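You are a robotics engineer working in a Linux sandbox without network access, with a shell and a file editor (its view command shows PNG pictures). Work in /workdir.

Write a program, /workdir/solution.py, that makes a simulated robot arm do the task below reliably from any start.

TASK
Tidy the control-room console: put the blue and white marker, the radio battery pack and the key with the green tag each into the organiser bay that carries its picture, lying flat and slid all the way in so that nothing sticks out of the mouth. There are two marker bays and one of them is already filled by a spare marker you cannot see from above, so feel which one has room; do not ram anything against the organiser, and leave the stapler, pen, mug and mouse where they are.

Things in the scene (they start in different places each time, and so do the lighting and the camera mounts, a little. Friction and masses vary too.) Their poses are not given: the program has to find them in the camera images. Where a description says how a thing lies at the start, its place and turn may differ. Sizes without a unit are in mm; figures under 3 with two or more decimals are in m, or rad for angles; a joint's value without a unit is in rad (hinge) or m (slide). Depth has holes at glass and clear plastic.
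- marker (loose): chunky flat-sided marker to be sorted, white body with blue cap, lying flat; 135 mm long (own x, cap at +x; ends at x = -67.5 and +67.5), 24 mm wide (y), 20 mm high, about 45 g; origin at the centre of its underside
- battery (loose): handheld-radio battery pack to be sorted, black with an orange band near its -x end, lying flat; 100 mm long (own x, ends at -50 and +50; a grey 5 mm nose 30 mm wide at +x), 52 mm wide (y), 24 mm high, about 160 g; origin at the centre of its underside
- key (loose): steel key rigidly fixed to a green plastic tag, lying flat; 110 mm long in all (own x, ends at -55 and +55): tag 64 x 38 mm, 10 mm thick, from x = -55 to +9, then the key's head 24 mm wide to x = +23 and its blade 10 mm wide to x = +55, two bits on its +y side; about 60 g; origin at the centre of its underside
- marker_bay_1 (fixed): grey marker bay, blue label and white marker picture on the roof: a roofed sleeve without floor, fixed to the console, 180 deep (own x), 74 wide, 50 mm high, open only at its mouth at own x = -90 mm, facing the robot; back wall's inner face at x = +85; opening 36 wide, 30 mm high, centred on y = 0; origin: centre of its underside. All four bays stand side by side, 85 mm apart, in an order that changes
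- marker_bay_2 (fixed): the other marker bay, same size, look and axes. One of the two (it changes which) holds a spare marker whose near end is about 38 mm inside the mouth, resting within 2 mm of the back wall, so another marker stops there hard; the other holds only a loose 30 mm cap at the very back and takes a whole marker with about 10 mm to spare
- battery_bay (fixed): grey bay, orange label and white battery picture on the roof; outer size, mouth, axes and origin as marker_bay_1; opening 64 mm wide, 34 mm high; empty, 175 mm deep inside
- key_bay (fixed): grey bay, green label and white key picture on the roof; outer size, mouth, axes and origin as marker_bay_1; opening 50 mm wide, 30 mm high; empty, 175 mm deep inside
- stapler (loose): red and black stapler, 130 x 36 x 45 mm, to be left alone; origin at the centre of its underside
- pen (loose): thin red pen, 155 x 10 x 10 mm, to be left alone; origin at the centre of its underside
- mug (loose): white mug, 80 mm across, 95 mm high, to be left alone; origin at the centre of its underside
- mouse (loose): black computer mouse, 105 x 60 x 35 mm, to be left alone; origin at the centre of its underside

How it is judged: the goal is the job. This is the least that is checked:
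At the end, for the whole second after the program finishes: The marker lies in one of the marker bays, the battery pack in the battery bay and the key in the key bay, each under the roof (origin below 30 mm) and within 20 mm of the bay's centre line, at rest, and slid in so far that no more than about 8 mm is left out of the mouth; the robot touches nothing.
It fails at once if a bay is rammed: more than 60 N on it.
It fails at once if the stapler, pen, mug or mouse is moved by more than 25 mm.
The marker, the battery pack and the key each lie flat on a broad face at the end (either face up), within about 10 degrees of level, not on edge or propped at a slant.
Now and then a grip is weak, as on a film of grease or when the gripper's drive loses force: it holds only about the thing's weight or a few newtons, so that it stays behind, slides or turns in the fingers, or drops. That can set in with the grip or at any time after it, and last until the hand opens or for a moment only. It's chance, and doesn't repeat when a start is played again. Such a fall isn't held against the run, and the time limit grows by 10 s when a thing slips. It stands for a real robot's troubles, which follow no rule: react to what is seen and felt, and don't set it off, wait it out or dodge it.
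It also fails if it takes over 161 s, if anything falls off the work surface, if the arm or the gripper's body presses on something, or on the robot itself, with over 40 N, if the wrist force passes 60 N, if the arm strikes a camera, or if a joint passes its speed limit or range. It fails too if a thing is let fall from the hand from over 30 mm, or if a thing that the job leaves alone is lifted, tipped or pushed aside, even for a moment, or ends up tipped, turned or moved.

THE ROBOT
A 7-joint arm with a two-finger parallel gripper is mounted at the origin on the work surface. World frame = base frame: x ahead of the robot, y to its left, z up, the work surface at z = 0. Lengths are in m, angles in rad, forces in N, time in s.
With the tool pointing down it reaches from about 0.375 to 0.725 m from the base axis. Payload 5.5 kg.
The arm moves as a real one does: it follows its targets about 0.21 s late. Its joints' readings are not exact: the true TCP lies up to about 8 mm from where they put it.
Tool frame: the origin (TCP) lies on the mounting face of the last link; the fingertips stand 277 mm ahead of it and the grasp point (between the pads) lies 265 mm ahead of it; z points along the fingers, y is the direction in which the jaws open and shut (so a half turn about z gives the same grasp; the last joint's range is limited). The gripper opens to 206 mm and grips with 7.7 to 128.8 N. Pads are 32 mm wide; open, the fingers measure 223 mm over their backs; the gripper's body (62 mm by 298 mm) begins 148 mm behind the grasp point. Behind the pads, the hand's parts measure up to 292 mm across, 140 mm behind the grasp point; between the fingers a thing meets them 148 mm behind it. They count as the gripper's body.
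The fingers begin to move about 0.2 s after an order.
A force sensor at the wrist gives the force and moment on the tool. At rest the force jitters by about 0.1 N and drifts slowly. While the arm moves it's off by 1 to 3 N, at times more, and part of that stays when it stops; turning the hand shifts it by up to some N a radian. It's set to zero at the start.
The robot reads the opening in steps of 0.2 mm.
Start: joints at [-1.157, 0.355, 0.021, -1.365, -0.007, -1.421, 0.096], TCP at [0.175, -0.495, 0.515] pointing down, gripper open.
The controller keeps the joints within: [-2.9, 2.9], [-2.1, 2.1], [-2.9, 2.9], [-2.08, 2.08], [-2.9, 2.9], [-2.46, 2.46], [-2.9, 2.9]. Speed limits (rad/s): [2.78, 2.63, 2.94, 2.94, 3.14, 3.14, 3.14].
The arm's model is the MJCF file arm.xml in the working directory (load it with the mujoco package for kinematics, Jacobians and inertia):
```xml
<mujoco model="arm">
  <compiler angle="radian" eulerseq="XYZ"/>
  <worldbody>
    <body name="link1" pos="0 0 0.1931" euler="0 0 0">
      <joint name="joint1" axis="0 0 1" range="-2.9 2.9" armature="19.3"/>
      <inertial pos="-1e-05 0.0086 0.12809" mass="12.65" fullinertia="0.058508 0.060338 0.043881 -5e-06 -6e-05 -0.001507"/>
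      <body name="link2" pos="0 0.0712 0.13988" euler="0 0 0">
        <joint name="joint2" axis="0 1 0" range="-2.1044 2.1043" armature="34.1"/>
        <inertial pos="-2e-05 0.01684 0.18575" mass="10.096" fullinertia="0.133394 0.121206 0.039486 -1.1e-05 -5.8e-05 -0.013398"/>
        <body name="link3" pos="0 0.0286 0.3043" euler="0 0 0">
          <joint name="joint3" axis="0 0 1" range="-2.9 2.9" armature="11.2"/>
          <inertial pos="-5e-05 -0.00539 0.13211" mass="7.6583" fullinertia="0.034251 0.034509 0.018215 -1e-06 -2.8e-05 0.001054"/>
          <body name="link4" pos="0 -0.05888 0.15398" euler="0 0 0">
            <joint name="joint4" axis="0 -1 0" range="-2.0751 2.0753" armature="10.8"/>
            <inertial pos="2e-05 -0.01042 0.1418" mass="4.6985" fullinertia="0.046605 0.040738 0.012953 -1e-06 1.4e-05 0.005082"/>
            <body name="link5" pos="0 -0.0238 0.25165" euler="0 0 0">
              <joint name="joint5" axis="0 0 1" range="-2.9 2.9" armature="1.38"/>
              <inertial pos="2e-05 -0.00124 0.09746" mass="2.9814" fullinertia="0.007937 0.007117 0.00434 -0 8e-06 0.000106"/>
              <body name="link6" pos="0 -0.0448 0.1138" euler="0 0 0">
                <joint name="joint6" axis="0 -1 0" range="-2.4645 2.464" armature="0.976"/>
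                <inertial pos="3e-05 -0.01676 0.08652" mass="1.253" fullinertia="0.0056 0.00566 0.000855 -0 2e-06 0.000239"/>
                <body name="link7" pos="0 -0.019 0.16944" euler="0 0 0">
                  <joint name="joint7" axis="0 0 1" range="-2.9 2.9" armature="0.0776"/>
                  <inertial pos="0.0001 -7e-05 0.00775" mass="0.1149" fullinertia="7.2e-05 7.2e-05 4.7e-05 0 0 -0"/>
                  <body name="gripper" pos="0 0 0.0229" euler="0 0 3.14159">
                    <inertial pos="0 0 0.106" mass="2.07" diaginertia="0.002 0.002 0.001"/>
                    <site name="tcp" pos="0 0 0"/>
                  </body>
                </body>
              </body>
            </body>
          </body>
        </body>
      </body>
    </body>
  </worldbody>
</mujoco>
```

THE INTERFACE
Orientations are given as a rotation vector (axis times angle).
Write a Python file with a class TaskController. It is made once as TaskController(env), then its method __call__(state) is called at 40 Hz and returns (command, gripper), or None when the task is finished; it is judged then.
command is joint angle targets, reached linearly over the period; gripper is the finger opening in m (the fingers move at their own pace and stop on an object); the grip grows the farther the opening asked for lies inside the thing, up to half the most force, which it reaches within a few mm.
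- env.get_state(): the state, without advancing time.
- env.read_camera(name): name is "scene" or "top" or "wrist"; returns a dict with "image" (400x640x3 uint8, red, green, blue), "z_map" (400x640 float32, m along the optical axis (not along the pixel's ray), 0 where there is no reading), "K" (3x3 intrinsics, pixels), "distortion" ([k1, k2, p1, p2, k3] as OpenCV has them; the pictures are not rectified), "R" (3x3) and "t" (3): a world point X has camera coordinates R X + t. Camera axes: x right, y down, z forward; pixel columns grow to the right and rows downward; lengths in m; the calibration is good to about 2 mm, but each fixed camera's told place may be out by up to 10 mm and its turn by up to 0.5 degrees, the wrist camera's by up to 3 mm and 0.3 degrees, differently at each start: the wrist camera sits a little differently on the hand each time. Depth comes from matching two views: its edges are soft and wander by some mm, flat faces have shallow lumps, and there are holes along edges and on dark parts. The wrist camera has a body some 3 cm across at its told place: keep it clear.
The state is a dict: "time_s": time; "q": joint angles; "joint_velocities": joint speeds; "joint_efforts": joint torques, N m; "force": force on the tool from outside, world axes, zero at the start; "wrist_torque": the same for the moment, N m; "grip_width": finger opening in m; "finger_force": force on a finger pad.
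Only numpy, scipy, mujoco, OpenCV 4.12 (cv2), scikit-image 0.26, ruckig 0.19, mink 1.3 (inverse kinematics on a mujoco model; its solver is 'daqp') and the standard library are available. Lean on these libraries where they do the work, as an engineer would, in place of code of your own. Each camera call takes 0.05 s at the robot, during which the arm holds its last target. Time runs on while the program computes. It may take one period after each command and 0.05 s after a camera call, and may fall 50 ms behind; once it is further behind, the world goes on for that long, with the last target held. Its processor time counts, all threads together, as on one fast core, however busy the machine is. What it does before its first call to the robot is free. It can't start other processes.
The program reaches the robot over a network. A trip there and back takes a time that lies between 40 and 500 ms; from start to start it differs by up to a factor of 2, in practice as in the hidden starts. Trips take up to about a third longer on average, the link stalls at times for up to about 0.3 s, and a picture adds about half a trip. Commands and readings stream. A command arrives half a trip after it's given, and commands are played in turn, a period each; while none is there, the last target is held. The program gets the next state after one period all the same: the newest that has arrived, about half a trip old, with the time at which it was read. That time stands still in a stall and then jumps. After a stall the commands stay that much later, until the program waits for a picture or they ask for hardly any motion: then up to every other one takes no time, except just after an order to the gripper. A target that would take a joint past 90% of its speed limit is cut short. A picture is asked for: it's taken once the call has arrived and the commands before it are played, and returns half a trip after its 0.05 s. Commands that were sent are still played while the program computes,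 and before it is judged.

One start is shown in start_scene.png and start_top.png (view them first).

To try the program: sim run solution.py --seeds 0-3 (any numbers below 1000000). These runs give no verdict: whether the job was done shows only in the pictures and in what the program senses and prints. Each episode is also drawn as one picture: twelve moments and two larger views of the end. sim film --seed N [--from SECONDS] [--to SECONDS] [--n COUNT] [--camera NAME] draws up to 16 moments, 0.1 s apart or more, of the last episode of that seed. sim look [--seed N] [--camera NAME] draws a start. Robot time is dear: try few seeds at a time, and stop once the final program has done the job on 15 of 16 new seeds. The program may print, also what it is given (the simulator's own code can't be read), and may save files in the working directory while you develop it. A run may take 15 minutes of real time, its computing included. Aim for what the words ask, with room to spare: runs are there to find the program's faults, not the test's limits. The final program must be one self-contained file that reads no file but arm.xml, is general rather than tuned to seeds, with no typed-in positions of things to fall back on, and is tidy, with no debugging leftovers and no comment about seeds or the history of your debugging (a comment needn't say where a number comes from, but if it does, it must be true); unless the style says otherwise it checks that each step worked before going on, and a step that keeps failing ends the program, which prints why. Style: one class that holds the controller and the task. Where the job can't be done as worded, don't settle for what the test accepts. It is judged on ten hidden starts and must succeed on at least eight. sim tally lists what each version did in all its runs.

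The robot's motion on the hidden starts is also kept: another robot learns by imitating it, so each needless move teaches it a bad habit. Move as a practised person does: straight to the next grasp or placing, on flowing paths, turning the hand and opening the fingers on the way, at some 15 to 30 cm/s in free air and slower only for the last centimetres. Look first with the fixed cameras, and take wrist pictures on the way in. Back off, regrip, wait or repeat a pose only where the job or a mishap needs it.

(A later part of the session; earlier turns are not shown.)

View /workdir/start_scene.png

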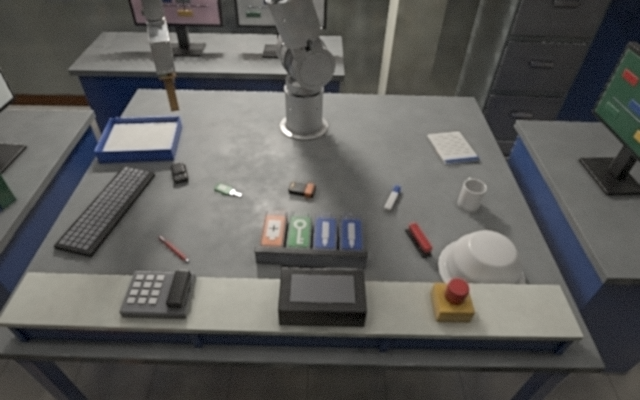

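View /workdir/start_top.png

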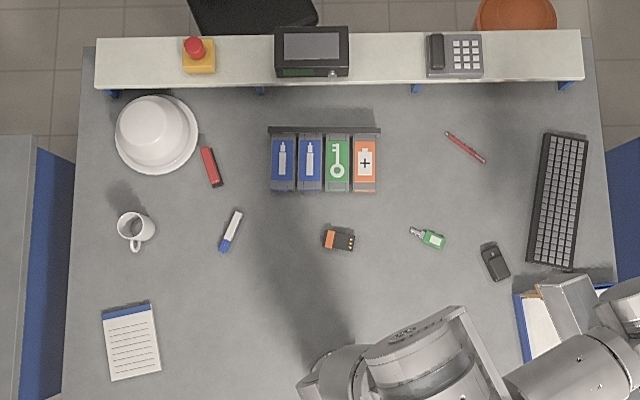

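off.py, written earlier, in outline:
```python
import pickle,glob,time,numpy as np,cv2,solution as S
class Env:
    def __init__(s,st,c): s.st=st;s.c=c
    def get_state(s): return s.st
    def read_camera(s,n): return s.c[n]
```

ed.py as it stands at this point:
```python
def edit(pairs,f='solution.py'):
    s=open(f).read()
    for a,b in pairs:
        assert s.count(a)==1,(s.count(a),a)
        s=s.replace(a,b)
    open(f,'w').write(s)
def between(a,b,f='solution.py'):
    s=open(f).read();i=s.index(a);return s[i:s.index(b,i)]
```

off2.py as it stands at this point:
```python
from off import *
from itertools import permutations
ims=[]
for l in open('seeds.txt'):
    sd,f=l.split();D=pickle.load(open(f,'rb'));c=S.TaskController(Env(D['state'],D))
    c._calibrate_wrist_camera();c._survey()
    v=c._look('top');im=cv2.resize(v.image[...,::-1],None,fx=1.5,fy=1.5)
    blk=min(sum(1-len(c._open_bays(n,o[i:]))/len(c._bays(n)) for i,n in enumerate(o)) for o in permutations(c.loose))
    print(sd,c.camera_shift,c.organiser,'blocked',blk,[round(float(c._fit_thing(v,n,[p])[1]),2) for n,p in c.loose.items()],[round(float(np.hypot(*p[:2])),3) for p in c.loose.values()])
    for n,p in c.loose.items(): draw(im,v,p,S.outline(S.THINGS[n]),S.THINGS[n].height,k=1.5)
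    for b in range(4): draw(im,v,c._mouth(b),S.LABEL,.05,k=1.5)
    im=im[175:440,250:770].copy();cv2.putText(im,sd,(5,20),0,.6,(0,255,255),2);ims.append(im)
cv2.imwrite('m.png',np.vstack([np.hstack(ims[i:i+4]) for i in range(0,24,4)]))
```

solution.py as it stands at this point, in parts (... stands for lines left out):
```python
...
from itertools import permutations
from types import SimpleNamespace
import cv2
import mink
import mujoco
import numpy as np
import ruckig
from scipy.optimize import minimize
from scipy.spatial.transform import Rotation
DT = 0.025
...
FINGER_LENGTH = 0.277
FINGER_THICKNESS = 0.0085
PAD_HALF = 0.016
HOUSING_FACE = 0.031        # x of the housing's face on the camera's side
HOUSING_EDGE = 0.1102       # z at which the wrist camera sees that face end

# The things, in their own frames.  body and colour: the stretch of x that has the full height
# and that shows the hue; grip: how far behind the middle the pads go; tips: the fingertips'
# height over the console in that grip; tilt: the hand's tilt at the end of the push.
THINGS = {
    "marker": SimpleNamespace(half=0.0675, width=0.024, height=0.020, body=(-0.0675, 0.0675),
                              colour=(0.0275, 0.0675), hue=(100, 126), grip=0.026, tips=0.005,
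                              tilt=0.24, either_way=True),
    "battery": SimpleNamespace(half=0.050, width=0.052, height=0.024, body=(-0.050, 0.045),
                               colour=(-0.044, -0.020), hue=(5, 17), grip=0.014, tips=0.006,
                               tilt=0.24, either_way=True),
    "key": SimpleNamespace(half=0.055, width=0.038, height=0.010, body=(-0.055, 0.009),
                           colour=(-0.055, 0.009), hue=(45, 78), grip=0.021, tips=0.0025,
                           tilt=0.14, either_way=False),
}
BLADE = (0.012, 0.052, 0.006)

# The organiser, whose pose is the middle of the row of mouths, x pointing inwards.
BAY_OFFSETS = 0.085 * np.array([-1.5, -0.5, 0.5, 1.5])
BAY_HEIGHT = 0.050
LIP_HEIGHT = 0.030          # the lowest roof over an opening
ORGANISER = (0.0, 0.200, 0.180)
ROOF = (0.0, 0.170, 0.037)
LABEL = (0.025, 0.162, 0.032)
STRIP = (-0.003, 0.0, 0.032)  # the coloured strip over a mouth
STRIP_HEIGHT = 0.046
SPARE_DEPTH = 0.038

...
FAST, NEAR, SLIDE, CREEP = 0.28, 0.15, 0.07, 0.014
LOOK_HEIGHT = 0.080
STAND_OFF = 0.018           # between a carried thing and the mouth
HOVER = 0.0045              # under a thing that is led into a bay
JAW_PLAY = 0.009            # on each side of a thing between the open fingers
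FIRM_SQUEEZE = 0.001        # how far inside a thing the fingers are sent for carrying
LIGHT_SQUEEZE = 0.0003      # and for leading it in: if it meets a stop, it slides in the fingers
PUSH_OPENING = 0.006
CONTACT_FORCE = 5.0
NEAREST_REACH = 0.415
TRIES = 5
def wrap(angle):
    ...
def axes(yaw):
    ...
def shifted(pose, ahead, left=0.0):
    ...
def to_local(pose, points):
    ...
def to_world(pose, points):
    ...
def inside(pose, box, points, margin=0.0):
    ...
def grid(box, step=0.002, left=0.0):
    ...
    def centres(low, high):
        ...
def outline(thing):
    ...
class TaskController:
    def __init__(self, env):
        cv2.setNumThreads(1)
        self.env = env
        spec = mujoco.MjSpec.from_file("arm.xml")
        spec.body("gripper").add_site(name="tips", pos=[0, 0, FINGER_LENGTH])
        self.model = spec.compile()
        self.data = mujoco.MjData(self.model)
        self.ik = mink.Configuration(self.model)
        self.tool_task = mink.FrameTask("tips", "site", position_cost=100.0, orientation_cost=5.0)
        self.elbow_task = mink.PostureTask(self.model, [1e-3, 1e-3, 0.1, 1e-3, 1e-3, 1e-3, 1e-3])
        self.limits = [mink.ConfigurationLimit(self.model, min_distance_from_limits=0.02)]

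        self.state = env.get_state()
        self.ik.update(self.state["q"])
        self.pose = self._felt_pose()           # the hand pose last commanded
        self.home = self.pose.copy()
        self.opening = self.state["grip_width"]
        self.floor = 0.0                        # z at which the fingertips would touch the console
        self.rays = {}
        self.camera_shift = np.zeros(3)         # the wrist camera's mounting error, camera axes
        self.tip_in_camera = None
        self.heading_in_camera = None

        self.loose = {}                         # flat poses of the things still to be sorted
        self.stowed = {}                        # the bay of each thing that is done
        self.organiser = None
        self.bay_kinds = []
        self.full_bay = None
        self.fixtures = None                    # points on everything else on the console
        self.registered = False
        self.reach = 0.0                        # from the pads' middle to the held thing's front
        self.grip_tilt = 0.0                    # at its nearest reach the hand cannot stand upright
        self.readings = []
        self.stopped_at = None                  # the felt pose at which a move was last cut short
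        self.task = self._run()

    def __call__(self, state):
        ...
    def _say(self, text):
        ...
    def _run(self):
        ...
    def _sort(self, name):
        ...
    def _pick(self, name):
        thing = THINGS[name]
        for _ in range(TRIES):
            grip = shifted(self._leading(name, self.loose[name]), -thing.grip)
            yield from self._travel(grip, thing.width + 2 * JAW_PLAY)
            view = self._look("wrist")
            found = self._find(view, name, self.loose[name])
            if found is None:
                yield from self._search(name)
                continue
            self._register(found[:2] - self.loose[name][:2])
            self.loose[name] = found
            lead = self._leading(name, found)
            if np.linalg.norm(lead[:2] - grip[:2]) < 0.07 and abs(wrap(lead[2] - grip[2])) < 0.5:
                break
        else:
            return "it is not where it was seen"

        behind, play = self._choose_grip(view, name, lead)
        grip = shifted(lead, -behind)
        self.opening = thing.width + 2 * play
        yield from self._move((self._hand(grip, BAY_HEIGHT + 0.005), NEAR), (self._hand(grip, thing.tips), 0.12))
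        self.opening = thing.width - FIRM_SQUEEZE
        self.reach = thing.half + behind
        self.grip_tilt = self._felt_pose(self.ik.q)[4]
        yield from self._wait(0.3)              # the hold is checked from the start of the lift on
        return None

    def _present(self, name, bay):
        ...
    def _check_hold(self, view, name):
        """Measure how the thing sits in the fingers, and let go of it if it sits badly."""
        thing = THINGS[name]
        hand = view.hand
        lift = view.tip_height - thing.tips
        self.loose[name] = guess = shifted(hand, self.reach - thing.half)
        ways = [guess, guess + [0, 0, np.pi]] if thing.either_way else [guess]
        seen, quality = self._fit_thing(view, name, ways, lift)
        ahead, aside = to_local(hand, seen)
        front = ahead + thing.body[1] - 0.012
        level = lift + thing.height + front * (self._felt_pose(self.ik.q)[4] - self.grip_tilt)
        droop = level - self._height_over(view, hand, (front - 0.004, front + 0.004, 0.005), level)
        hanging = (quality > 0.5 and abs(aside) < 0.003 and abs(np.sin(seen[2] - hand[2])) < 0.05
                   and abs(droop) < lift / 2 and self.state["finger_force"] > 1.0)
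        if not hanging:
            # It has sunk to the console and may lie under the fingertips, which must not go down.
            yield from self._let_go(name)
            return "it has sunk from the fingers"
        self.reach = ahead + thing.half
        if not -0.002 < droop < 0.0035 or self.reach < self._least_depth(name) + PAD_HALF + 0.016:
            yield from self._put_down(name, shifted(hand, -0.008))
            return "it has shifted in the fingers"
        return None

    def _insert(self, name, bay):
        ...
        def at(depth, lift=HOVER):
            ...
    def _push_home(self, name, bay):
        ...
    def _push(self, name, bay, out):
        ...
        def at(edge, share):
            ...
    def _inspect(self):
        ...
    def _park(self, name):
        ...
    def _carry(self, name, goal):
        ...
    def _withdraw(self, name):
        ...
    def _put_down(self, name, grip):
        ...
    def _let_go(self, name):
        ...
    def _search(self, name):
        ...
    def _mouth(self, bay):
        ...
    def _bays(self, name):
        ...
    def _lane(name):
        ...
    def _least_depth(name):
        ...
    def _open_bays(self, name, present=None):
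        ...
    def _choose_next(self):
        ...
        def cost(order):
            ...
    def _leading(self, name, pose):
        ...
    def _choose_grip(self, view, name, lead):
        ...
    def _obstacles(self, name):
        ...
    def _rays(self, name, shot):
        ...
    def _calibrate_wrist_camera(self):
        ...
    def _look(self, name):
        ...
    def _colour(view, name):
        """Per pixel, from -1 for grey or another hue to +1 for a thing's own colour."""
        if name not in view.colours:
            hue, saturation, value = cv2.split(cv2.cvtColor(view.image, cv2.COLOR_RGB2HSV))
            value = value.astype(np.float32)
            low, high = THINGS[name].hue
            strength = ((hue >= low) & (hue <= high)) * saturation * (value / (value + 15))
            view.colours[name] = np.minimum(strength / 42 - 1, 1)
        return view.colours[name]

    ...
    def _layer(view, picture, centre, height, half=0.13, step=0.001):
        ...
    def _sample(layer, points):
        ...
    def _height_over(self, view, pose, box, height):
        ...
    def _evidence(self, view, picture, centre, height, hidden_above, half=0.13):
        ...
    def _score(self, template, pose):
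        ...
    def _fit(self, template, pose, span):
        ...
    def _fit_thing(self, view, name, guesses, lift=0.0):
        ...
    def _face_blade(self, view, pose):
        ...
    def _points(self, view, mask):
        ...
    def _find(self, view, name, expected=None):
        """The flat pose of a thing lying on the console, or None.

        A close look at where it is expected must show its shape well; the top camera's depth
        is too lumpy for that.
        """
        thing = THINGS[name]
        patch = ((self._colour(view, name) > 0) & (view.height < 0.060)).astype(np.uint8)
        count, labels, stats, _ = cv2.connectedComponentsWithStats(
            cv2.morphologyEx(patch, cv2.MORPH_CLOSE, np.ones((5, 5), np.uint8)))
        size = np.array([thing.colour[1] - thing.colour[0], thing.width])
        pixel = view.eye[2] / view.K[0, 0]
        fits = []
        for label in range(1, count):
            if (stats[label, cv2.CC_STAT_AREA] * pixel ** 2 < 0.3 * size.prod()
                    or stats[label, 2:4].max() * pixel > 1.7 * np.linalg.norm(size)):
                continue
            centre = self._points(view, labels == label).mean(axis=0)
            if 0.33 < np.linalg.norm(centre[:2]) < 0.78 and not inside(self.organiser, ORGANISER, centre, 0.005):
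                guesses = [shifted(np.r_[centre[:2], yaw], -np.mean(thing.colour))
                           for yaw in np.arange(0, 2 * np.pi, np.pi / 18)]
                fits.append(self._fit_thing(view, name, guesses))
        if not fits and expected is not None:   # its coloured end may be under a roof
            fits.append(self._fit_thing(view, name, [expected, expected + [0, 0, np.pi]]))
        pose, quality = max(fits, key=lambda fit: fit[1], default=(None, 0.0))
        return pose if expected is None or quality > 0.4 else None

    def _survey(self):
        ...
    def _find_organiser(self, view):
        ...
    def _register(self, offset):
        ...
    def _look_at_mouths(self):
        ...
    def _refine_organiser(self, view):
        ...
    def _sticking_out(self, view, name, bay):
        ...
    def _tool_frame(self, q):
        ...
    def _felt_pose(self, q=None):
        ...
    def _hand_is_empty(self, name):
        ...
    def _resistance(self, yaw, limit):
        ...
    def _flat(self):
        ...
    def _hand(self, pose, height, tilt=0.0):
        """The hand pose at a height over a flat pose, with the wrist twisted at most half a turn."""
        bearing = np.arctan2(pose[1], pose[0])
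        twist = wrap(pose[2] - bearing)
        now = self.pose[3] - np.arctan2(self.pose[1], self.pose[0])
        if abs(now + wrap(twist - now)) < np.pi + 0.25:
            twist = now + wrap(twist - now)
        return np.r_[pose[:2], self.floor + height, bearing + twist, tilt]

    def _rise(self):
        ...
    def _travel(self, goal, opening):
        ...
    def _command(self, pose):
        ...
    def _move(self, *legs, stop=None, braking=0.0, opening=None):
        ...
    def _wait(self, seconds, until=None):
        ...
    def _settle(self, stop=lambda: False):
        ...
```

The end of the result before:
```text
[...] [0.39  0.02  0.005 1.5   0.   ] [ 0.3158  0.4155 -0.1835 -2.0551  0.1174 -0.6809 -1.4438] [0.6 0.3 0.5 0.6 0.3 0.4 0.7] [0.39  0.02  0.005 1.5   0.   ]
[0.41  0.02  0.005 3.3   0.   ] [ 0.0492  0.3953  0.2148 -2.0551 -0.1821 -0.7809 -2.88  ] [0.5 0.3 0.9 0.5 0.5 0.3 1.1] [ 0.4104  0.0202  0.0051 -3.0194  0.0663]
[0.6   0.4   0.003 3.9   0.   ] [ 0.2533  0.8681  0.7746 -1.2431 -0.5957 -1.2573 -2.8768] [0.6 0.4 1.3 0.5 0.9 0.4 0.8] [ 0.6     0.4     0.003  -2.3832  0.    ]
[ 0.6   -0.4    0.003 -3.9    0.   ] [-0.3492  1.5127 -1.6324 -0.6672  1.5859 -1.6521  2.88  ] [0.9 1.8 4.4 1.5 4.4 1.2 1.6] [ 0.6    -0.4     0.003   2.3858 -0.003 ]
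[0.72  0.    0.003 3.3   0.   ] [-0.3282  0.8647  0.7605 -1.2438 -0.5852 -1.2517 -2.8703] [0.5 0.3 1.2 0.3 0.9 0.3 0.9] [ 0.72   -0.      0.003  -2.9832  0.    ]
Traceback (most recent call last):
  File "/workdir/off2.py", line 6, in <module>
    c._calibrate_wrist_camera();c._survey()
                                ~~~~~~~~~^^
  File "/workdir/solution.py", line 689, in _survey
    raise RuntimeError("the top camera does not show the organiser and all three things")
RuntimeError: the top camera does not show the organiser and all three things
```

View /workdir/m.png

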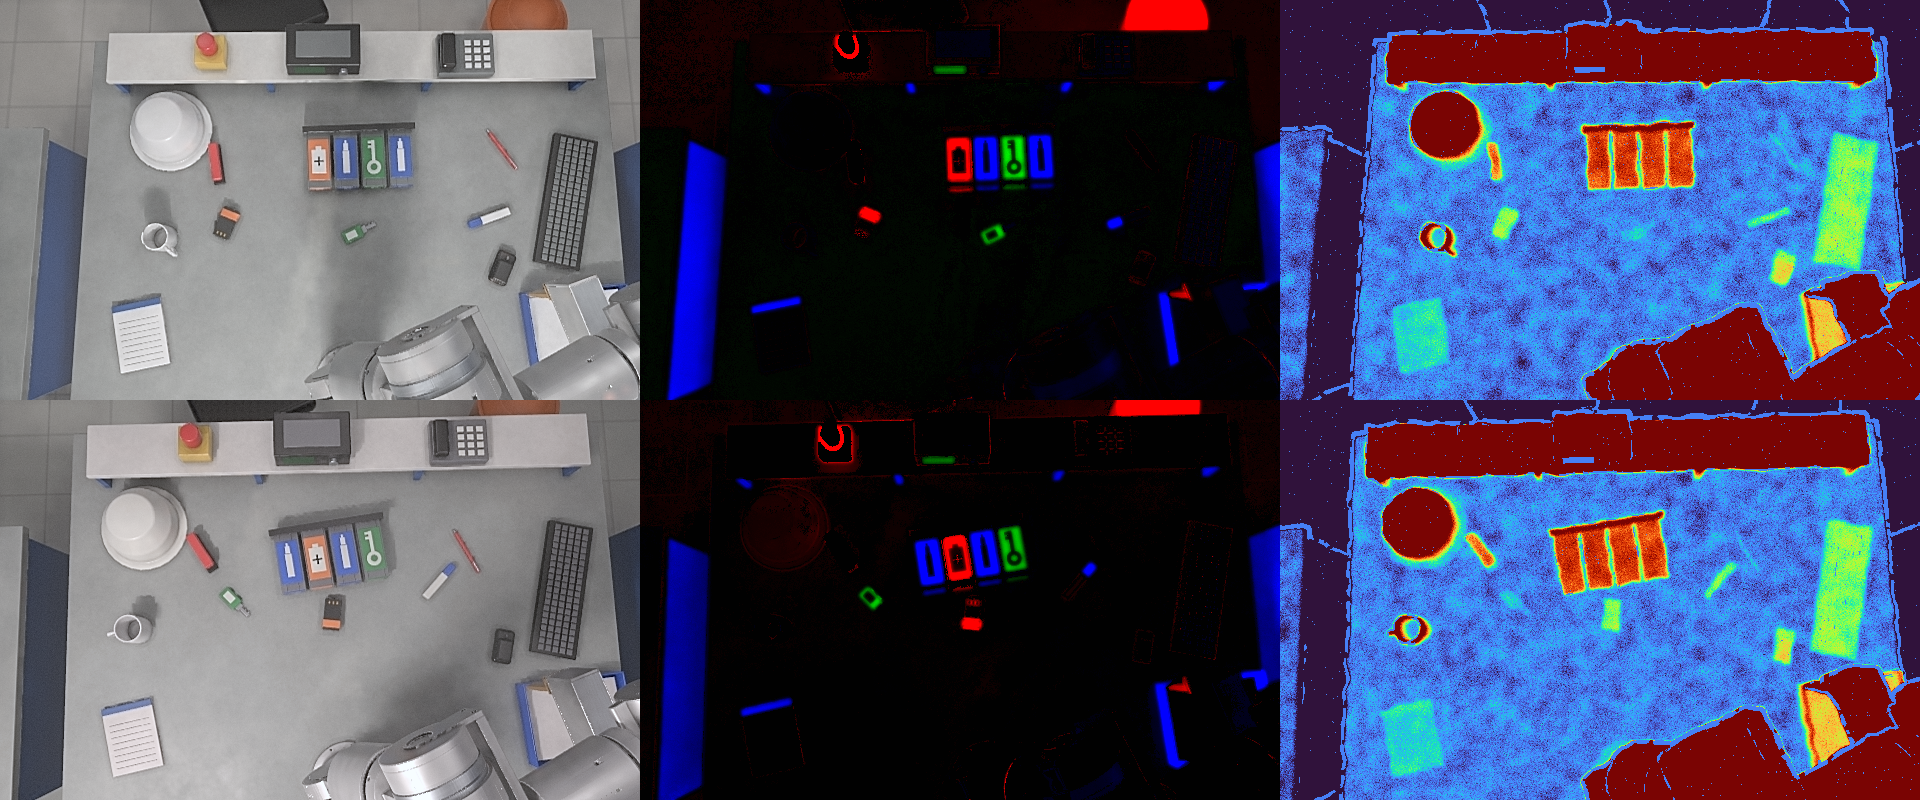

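```bash
cd /workdir; cat > d.py <<'E'
from off import *
for l in open('seeds.txt'):
    sd,f=l.split();D=pickle.load(open(f,'rb'));c=S.TaskController(Env(D['state'],D));v=c._look('top');o=[]
    for th in (0,-.3):
      for n,t in S.THINGS.items():
        p=((c._colour(v,n)>th)&(v.height<.035)).astype('u1');k,lab,st,ce=cv2.connectedComponentsWithStats(cv2.morphologyEx(p,cv2.MORPH_CLOSE,np.ones((5,5),'u1')))
        px=v.eye[2]/v.K[0,0];sz=np.array([t.colour[1]-t.colour[0],t.width])
        r=[(round(st[i,4]*px**2/sz.prod(),2),round(st[i,2:4].max()*px/np.linalg.norm(sz),2)) for i in range(1,k) if 180<ce[i,0]<510 and 150<ce[i,1]<280]
        o.append(tuple(float(x) for x in max(r,default=(0,0))))
    print(sd,o)
st=D['state']
for r in (.43,.46,.5,.55,.6,.66,.72):
  o=[]
  for tw in (-3.35,-3.2,-3.05,-2.9,2.9,3.05,3.2,3.35):
    c=S.TaskController(Env(st,{}));tgt=np.array([r,0,.003,tw,0]);Q=np.array([q for q,_ in c._move((tgt+[0,0,.08,0,0],.28),(tgt,.12))]);e=c._felt_pose(Q[-1])-tgt
    o.append('%5.2f/%.1f/%3.0f'%(Q[-1][2],np.abs(np.diff(Q,axis=0)).max()*40,1e3*np.hypot(S.wrap(e[3]),e[4])))
  print(r,' '.join(o))
E
python d.py
```

```text
100: [(1.38, 1.01), (1.67, 1.15), (0.48, 0.88), (1.6, 1.07), (1.87, 1.15), (0.81, 0.93)]
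101: [(1.4, 0.99), (1.84, 1.08), (0.61, 0.87), (1.6, 1.06), (2.04, 1.19), (0.87, 0.91)]
102: [(1.33, 1.02), (1.88, 1.1), (0.52, 0.89), (1.59, 1.02), (2.06, 1.1), (0.86, 0.98)]
103: [(1.27, 0.94), (1.81, 1.14), (0.87, 0.96), (1.55, 1.07), (1.96, 1.25), (1.11, 0.96)]
104: [(1.32, 1.0), (1.93, 1.14), (0.66, 0.87), (1.52, 1.06), (2.1, 1.19), (0.96, 0.92)]
105: [(1.41, 0.99), (1.79, 1.13), (0.79, 0.91), (1.59, 0.99), (1.88, 1.19), (1.05, 1.0)]
106: [(1.36, 1.01), (1.81, 1.15), (0.66, 0.89), (1.63, 2.77), (1.98, 1.15), (0.89, 0.93)]
107: [(1.46, 1.02), (1.85, 1.1), (0.71, 0.89), (1.58, 1.02), (2.04, 1.22), (0.97, 0.98)]
108: [(1.49, 1.06), (1.81, 1.13), (0.66, 0.95), (1.67, 1.12), (1.97, 1.18), (0.97, 0.99)]
109: [(1.31, 1.0), (1.76, 1.09), (0.51, 0.88), (1.52, 1.07), (1.91, 1.14), (0.83, 0.92)]
110: [(1.38, 1.0), (1.93, 1.09), (0.62, 0.92), (1.63, 1.07), (2.07, 1.14), (0.87, 1.0)]
111: [(1.32, 0.95), (1.83, 1.1), (0.53, 0.89), (1.71, 2.84), (2.01, 1.21), (0.8, 0.98)]
112: [(1.19, 1.0), (1.84, 1.14), (0.71, 0.92), (1.4, 1.0), (2.04, 1.2), (0.94, 0.96)]
113: [(1.37, 1.08), (1.84, 1.21), (0.29, 0.55), (1.61, 1.08), (2.03, 1.21), (0.83, 0.93)]
114: [(1.43, 0.99), (1.83, 1.18), (0.72, 0.91), (1.59, 1.06), (1.97, 1.18), (0.97, 0.99)]
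115: [(1.44, 0.99), (1.83, 1.13), (0.65, 0.87), (1.63, 1.06), (2.0, 1.24), (0.93, 0.91)]
116: [(1.08, 0.86), (1.71, 1.13), (0.27, 0.5), (1.3, 0.99), (1.86, 1.13), (0.77, 0.91)]
117: [(1.3, 1.0), (1.94, 1.2), (0.76, 0.92), (1.54, 1.0), (2.14, 1.25), (0.99, 1.0)]
118: [(1.32, 1.0), (1.87, 1.2), (0.52, 0.88), (1.49, 1.07), (2.12, 1.2), (0.86, 0.96)]
119: [(1.43, 1.06), (1.83, 1.08), (0.64, 0.92), (1.62, 1.06), (2.01, 1.19), (0.94, 1.0)]
120: [(1.29, 0.94), (1.88, 1.1), (0.74, 0.97), (1.57, 1.01), (2.07, 1.15), (1.0, 0.97)]
121: [(1.36, 1.0), (1.81, 1.09), (0.68, 0.92), (1.59, 1.07), (2.0, 1.15), (0.97, 1.01)]
122: [(1.32, 0.95), (1.64, 1.1), (0.51, 0.89), (1.51, 1.09), (1.86, 1.16), (0.88, 0.93)]
123: [(1.29, 0.94), (1.83, 1.15), (0.53, 0.93), (1.55, 1.01), (2.01, 1.21), (0.92, 0.93)]
0.43 -0.82/2.7/  0 -0.65/2.3/  0 -0.50/1.4/  0 -0.36/1.4/  0  0.15/1.0/  0  0.15/1.1/  1  0.26/1.1/ 35  0.41/1.1/ 86
0.46 -0.82/2.4/  0 -0.65/1.8/  0 -0.50/1.4/  0 -0.36/1.4/  0  0.36/1.0/  0  0.42/1.0/  0  0.42/1.1/  0  0.56/3.0/ 42
0.5 -0.82/2.1/  0 -0.65/1.5/  0 -0.50/1.4/  0 -0.36/1.3/  0  0.36/1.0/  0  0.50/1.0/  0  0.65/1.0/  0  0.81/2.0/  0
0.55 -0.84/2.0/  0 -0.65/1.3/  0 -0.50/1.3/  0 -0.36/1.3/  0  0.36/0.9/  0  0.50/1.0/  0  0.65/1.0/  0  0.82/1.1/  0
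0.6 -0.94/2.0/  0 -0.66/1.5/  0 -0.50/1.3/  0 -0.36/1.2/  0  0.36/0.9/  0  0.50/0.9/  0  0.65/0.9/  0  0.82/1.0/  0
0.66 -1.17/2.3/  1 -0.77/1.9/  0 -0.50/1.2/  0 -0.36/1.2/  0  0.36/0.9/  0  0.50/0.9/  0  0.65/0.9/  0  0.82/1.0/  0
0.72  1.33/168.9/1297 -1.07/2.6/  1 -0.58/1.6/  0 -0.36/1.1/  0  0.36/0.9/  0  0.50/0.9/  0  0.65/0.9/  0  0.84/1.7/  0
```

```bash
cd /workdir; python - <<'E'
from ed import *
edit([
("hue=(100, 126), grip=0.026, tips=0.005,\n                              tilt","hue=(100, 126), saturation=42,\n                              grip=0.026, tips=0.005, tilt"),
("hue=(5, 17), grip=0.014, tips=0.006,\n                               tilt","hue=(5, 17), saturation=42,\n                               grip=0.014, tips=0.006, tilt"),
("hue=(45, 78), grip=0.021, tips=0.0025,\n                           tilt","hue=(45, 78), saturation=28,\n                           grip=0.021, tips=0.0025, tilt"),
("strength / 42 - 1","strength / THINGS[name].saturation - 1"),
("        self.grip_tilt = self._felt_pose(self.ik.q)[4]\n",""),
("        self.grip_tilt = 0.0                    # at its nearest reach the hand cannot stand upright\n",""),
(" + front * (self._felt_pose(self.ik.q)[4] - self.grip_tilt)",""),
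(between("        bearing = np.arctan2(pose[1], pose[0])\n        twist = wrap","        return np.r_[pose[:2], self.floor"),
'''        bearing = np.arctan2(pose[1], pose[0])
        # Near the base half a turn is easier clockwise, far from it anticlockwise.
        middle = np.clip(4 * (np.linalg.norm(pose[:2]) - 0.48), -0.10, 0.12)
        now = self.pose[3] - np.arctan2(self.pose[1], self.pose[0])
        twist = now + wrap(pose[2] - bearing - now)
        if abs(twist - middle) > np.pi + 0.13:
            twist = middle + wrap(twist - middle)
'''),
("with the wrist twisted at most half a turn","with the wrist twisted at most about half a turn"),
])
E
python off2.py | tail -11
```

View /workdir/m.png

```text
113: [ 0.0008 -0.0022 -0.0011] [ 0.5929 -0.0324  0.0288] blocked 0.0 [0.86, 0.98, 0.81] [0.661, 0.625, 0.462]
114: [-0.0001  0.0007  0.0014] [ 0.6175 -0.0389  0.0619] blocked 0.0 [0.93, 0.97, 0.96] [0.503, 0.499, 0.491]
115: [-0.0005 -0.0016  0.0021] [ 0.5952 -0.0005  0.0953] blocked 0.0 [0.98, 0.96, 0.79] [0.633, 0.481, 0.626]
116: [-0.0015 -0.0023 -0.0008] [0.574  0.0263 0.1316] blocked 0.0 [0.93, 0.97, 0.8] [0.654, 0.493, 0.63]
117: [ 0.0002 -0.0018  0.0015] [ 0.6169  0.0252 -0.1049] blocked 0.0 [0.87, 0.95, 0.98] [0.533, 0.487, 0.483]
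118: [-0.0012 -0.0006  0.0004] [ 0.5795  0.1138 -0.0884] blocked 0.0 [0.93, 0.98, 0.82] [0.478, 0.549, 0.619]
119: [ 0.0008  0.0033 -0.0007] [ 0.5617 -0.1375  0.1377] blocked 0.0 [0.94, 0.93, 0.76] [0.497, 0.465, 0.713]
120: [-0.0015 -0.0003  0.0004] [ 0.5568  0.0767 -0.0289] blocked 0.0 [0.93, 0.97, 0.92] [0.695, 0.55, 0.475]
121: [ 0.0019 -0.0012 -0.0016] [ 0.581   0.0653 -0.0361] blocked 0.0 [0.88, 0.93, 0.89] [0.501, 0.496, 0.619]
122: [0.0002 0.0007 0.0015] [ 0.6116 -0.0576 -0.0912] blocked 0.0 [0.95, 0.99, 0.84] [0.421, 0.569, 0.526]
123: [-0.0002  0.0009 -0.0017] [ 0.6183  0.0005 -0.088 ] blocked 0.0 [0.81, 0.96, 0.89] [0.519, 0.621, 0.577]
```

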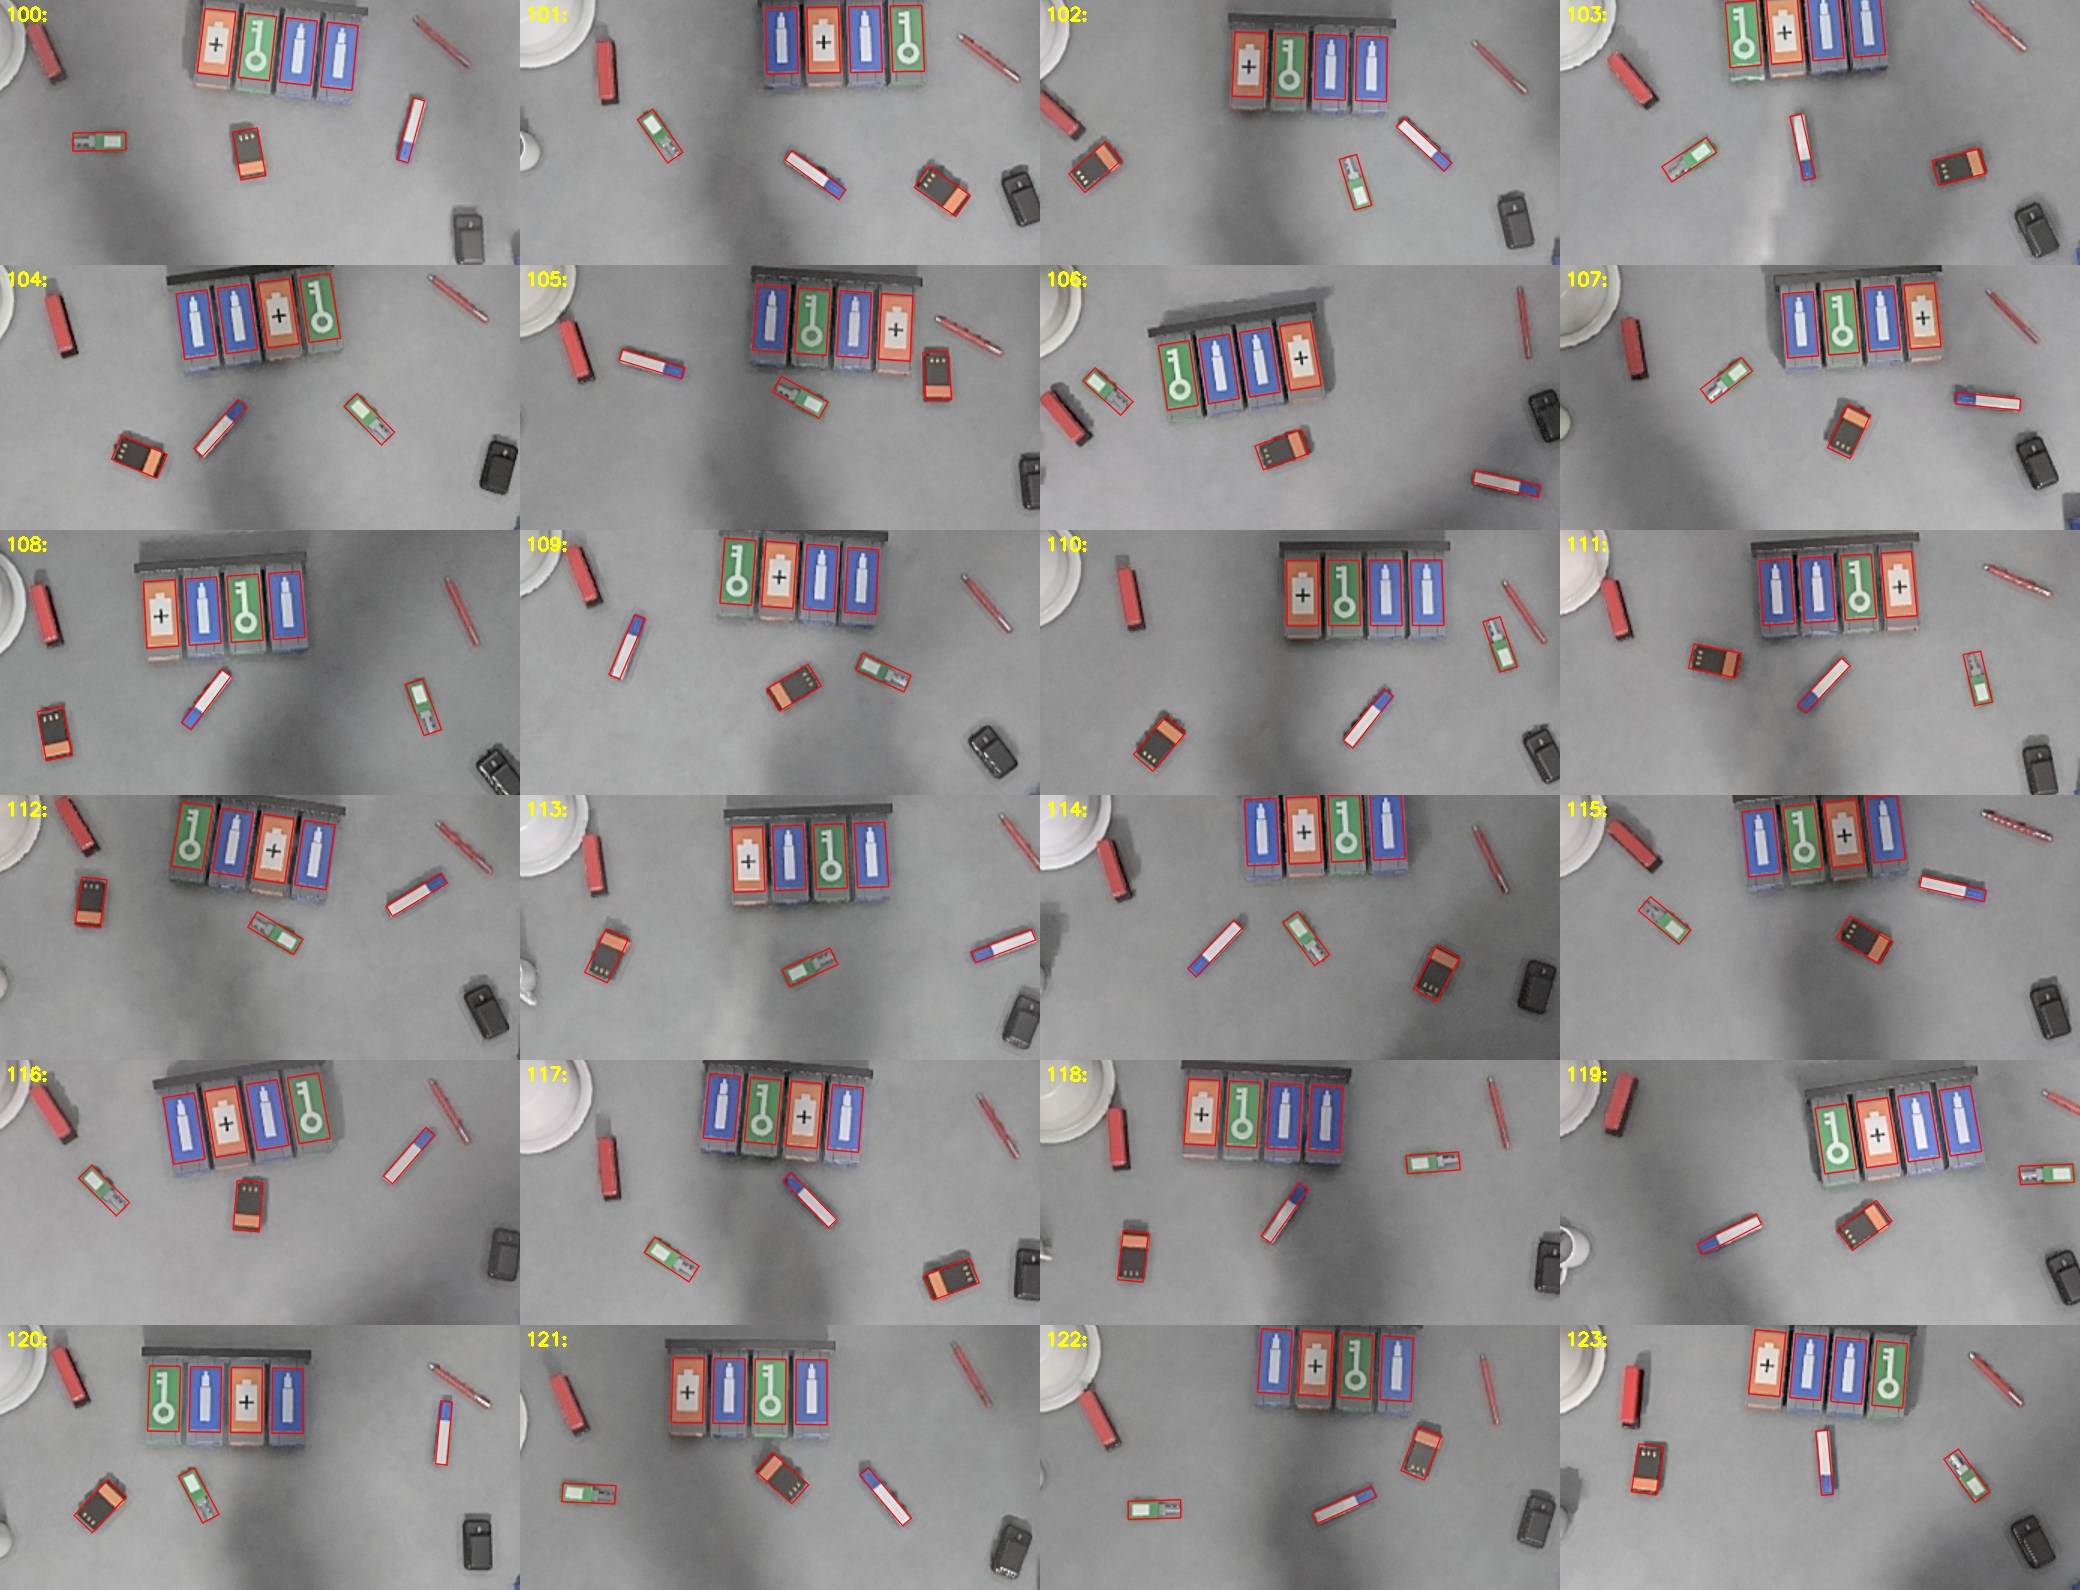

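```bash
cd /workdir; python - <<'E'
from ed import *
edit([
("ORGANISER = (0.0, 0.200, 0.180)","ORGANISER = (0.0, 0.200, 0.165)"),
(between("        patch = ((self._colour(view, name) > 0)","        size = np.array"),
'''        patch = (self._colour(view, name) > 0) & (view.height < 0.060)
        patch[patch] = ~inside(self.organiser, ORGANISER, self._points(view, patch), 0.008)
        count, labels, stats, _ = cv2.connectedComponentsWithStats(
            cv2.morphologyEx(patch.astype(np.uint8), cv2.MORPH_CLOSE, np.ones((5, 5), np.uint8)))
'''),
(" < 0.78 and not inside(self.organiser, ORGANISER, centre, 0.005):"," < 0.80:"),
])
E
python off2.py | cut -d' ' -f1 | wc -l; cat solution.py devtail.py > dev.py; for s in 102 105-106 110 119; do sim run dev.py --seeds $s | grep -v -e '  out ' -e 'org _push' -e 'org _insp'; done
```

```text
24
seed 102: ran (49.56 s, 0.22 s of it while the program computed)
  peaks (forces smoothed over 0.04 s; joint_speed as a share of its limit): {'wrist_N': 13.93, 'joint_speed': 0.49}
  printed:
      org _present key 2 [ 2.9 -1.   0.9] floor -4.9 []
      held key reach 76.0 -> [75.1  0.3] yaw 0.002 q 0.96 lift 0.0196 ff 31.4 0.037769000000000004
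    [ 15.5 s] key is in
      org _present battery 3 [ 0.4 -0.7  1.2] floor -5.2 []
      held battery reach 64.0 -> [64.   0.1] yaw 3.139 q 0.95 lift 0.0243 ff 37.3 0.051906
    [ 29.7 s] battery is in
      org _present marker 0 [ 0.2  2.1 -1.9] floor -5.0 []
      held marker reach 93.5 -> [93.   0.4] yaw -3.141 q 0.96 lift 0.029 ff 35.9 0.023843
    [ 46.1 s] marker is in
    [ 47.9 s] all three things are in their bays
    logs/0.06972.pkl
      force _present key 2 [-1.4 -1.8 14. ] finger 31.4
      force _present battery 3 [-1.7  2.5  8.4] finger 37.5
      force _present marker 0 [ 2.4 -2.7  6.7] finger 36.0
seed 102 drawn, picture: /workdir/pics/film_50_102.png
1 run
seed 105: ran (50.69 s, 0.22 s of it while the program computed)
  peaks (forces smoothed over 0.04 s; joint_speed as a share of its limit): {'wrist_N': 10.73, 'joint_speed': 0.56}
  printed:
      org _present battery 0 [-0.2  1.7 13.1] floor -4.9 []
      held battery reach 64.0 -> [63.1 -0.2] yaw 0.012 q 0.96 lift 0.0301 ff 36.5 0.051906
    [ 14.8 s] battery is in
      org _present key 2 [ 0.2 -0.9  2. ] floor -4.5 []
      held key reach 76.0 -> [75.8  0.1] yaw 0.019 q 0.97 lift 0.0214 ff 30.0 0.037769000000000004
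    [ 27.7 s] key is in
      org _present marker 3 [ 0.4  0.4 -1. ] floor -4.4 []
      held marker reach 93.5 -> [92.9  0.1] yaw -3.136 q 0.94 lift 0.0285 ff 35.6 0.023843
    [ 37.5 s] this marker bay holds the spare
      org _present marker 1 [-0.4 -0.5  1.1] floor -4.5 [-0.8]
      held marker reach 92.9 -> [92.6  0. ] yaw -3.131 q 0.94 lift 0.0238 ff 35.6 0.023843
    [ 47.6 s] marker is in
    [ 49.1 s] all three things are in their bays
    logs/0.08924.pkl
      force _present battery 0 [-2.7 -3.   6.6] finger 36.7
      force _present key 2 [-2.5 -2.8  5.3] finger 30.0
      force _present marker 3 [-2.3 -2.5  6.5] finger 35.8
      force _present marker 1 [-11.5   1.6   1.6] finger 35.7
seed 106: ran (54.41 s, 0.31 s of it while the program computed)
  peaks (forces smoothed over 0.04 s; joint_speed as a share of its limit): {'wrist_N': 12.21, 'joint_speed': 0.61}
  printed:
      org _present battery 0 [4.6 2.9 2.7] floor -4.5 []
      held battery reach 64.0 -> [64.2 -0.3] yaw -3.135 q 0.96 lift 0.0272 ff 36.4 0.051906
    [ 15.6 s] battery is in
      org _present marker 1 [ 0.  -1.4  0.6] floor -4.2 []
      held marker reach 93.5 -> [94.   0.1] yaw -3.138 q 0.96 lift 0.0209 ff 35.9 0.023843
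    [ 26.3 s] this marker bay holds the spare
      org _present marker 2 [-0.2  0.2  0.5] floor -4.3 [1.1]
      held marker reach 94.0 -> [93.4  0.2] yaw 3.139 q 0.96 lift 0.0225 ff 35.9 0.023843
    [ 36.1 s] marker is in
      org _present key 3 [ 0.3 -0.8  1.7] floor -4.7 []
      held key reach 76.0 -> [76.5 -0.7] yaw -0.012 q 0.95 lift 0.0224 ff 9.3 0.03798
    [ 51.0 s] key is in
    [ 52.8 s] all three things are in their bays
    logs/0.08350.pkl
      force _present battery 0 [ 2.1  1.3 12. ] finger 37.6
      force _present marker 1 [-2.2 -3.6  7.8] finger 35.9
      force _insert marker 1 [-5.7 -1.5 -1.6] finger 35.9
      force _present marker 2 [-13.3  -3.1   2.3] finger 36.0
      force _present key 3 [ 2.8 -1.5  5.4] finger 31.1
seed 105 drawn, picture: /workdir/pics/film_52_105.png
seed 106 drawn, picture: /workdir/pics/film_52_106.png
2 run
seed 110: ran (63.94 s, 0.42 s of it while the program computed)
  peaks (forces smoothed over 0.04 s; joint_speed as a share of its limit): {'wrist_N': 14.93, 'joint_speed': 0.41}
  printed:
      org _present key 2 [ 1.1 -1.   2.9] floor -5.2 []
      held key reach 76.0 -> [75.9 -0. ] yaw 0.001 q 0.95 lift 0.0188 ff 31.0 0.037769000000000004
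    [ 16.1 s] key is in
      org _present battery 3 [ 0.2 -0.7  0.6] floor -5.4 []
      held battery reach 64.0 -> [64.3  0. ] yaw 3.138 q 0.95 lift 0.0275 ff 38.4 0.051906
    [ 30.6 s] battery is in
      org _present marker 1 [ 0.3  1.4 -1.4] floor -5.3 []
      held marker reach 93.5 -> [92.6  0.6] yaw -0.007 q 0.95 lift 0.0248 ff 35.9 0.023843
    [ 39.1 s] this marker bay holds the spare
      org _present marker 0 [ 0.2  0.8 -0.2] floor -5.5 [0.6]
      held marker reach 92.6 -> [91.1  0.4] yaw -0.005 q 0.93 lift 0.0219 ff 35.3 0.023843
    [ 42.9 s] marker: it has shifted in the fingers
      org _present marker 0 [ 0.2 -0.  -0. ] floor -5.6 [-8.7]
      held marker reach 93.5 -> [84.1 10.8] yaw -0.136 q -0.71 lift 0.0229 ff 0.0 0.022999000000000002
    [ 48.1 s] marker: it has sunk from the fingers
      org _present marker 0 [ 0.  -0.2 -1.2] floor -5.5 [-22.8]
      held marker reach 93.5 -> [92.   0.5] yaw 0.0 q 0.95 lift 0.0231 ff 35.9 0.023843
    [ 60.5 s] marker is in
    [ 62.3 s] all three things are in their bays
    logs/0.08376.pkl
      force _present key 2 [1.9 3.9 5.4] finger 31.2
      force _present battery 3 [ 2.8  3.1 10.7] finger 38.7
      force _pick marker [-2.4  3.   7.6] finger 11.0
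      force _present marker 1 [ 1.3  1.7 15.1] finger 36.0
      force _present marker 0 [-12.9   2.7   6.6] finger 36.0
      force _insert marker 0 [-1.2  2.1  6.5] finger 36.0
seed 110 drawn, picture: /workdir/pics/film_53_110.png
1 run
seed 119: ran (50.29 s, 0.33 s of it while the program computed)
  peaks (forces smoothed over 0.04 s; joint_speed as a share of its limit): {'wrist_N': 11.38, 'joint_speed': 0.55}
  printed:
      org _present battery 2 [ 5.7 -1.4  3.4] floor -5.7 []
      held battery reach 64.0 -> [63.9  0.1] yaw 3.137 q 0.93 lift 0.0272 ff 38.4 0.051906
    [ 15.5 s] battery is in
      org _present marker 1 [ 0.9  0.5 -0.4] floor -5.8 []
      held marker reach 93.5 -> [95.   0.1] yaw -3.141 q 0.97 lift 0.0283 ff 36.2 0.023843
    [ 32.5 s] marker is in
      org _present key 3 [-0.9 -1.7  0.2] floor -5.3 []
      held key reach 76.0 -> [77.8  0.6] yaw 0.008 q 0.95 lift 0.02 ff 31.9 0.037769000000000004
    [ 47.1 s] key is in
    [ 48.7 s] all three things are in their bays
    logs/0.09620.pkl
      force _present battery 2 [-1.7  1.6 11.6] finger 38.6
      force _present marker 1 [2.1 2.9 8.3] finger 36.2
      force _present key 3 [-3.   2.6  6.2] finger 32.0
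seed 119 drawn, picture: /workdir/pics/film_54_119.png
1 run
```

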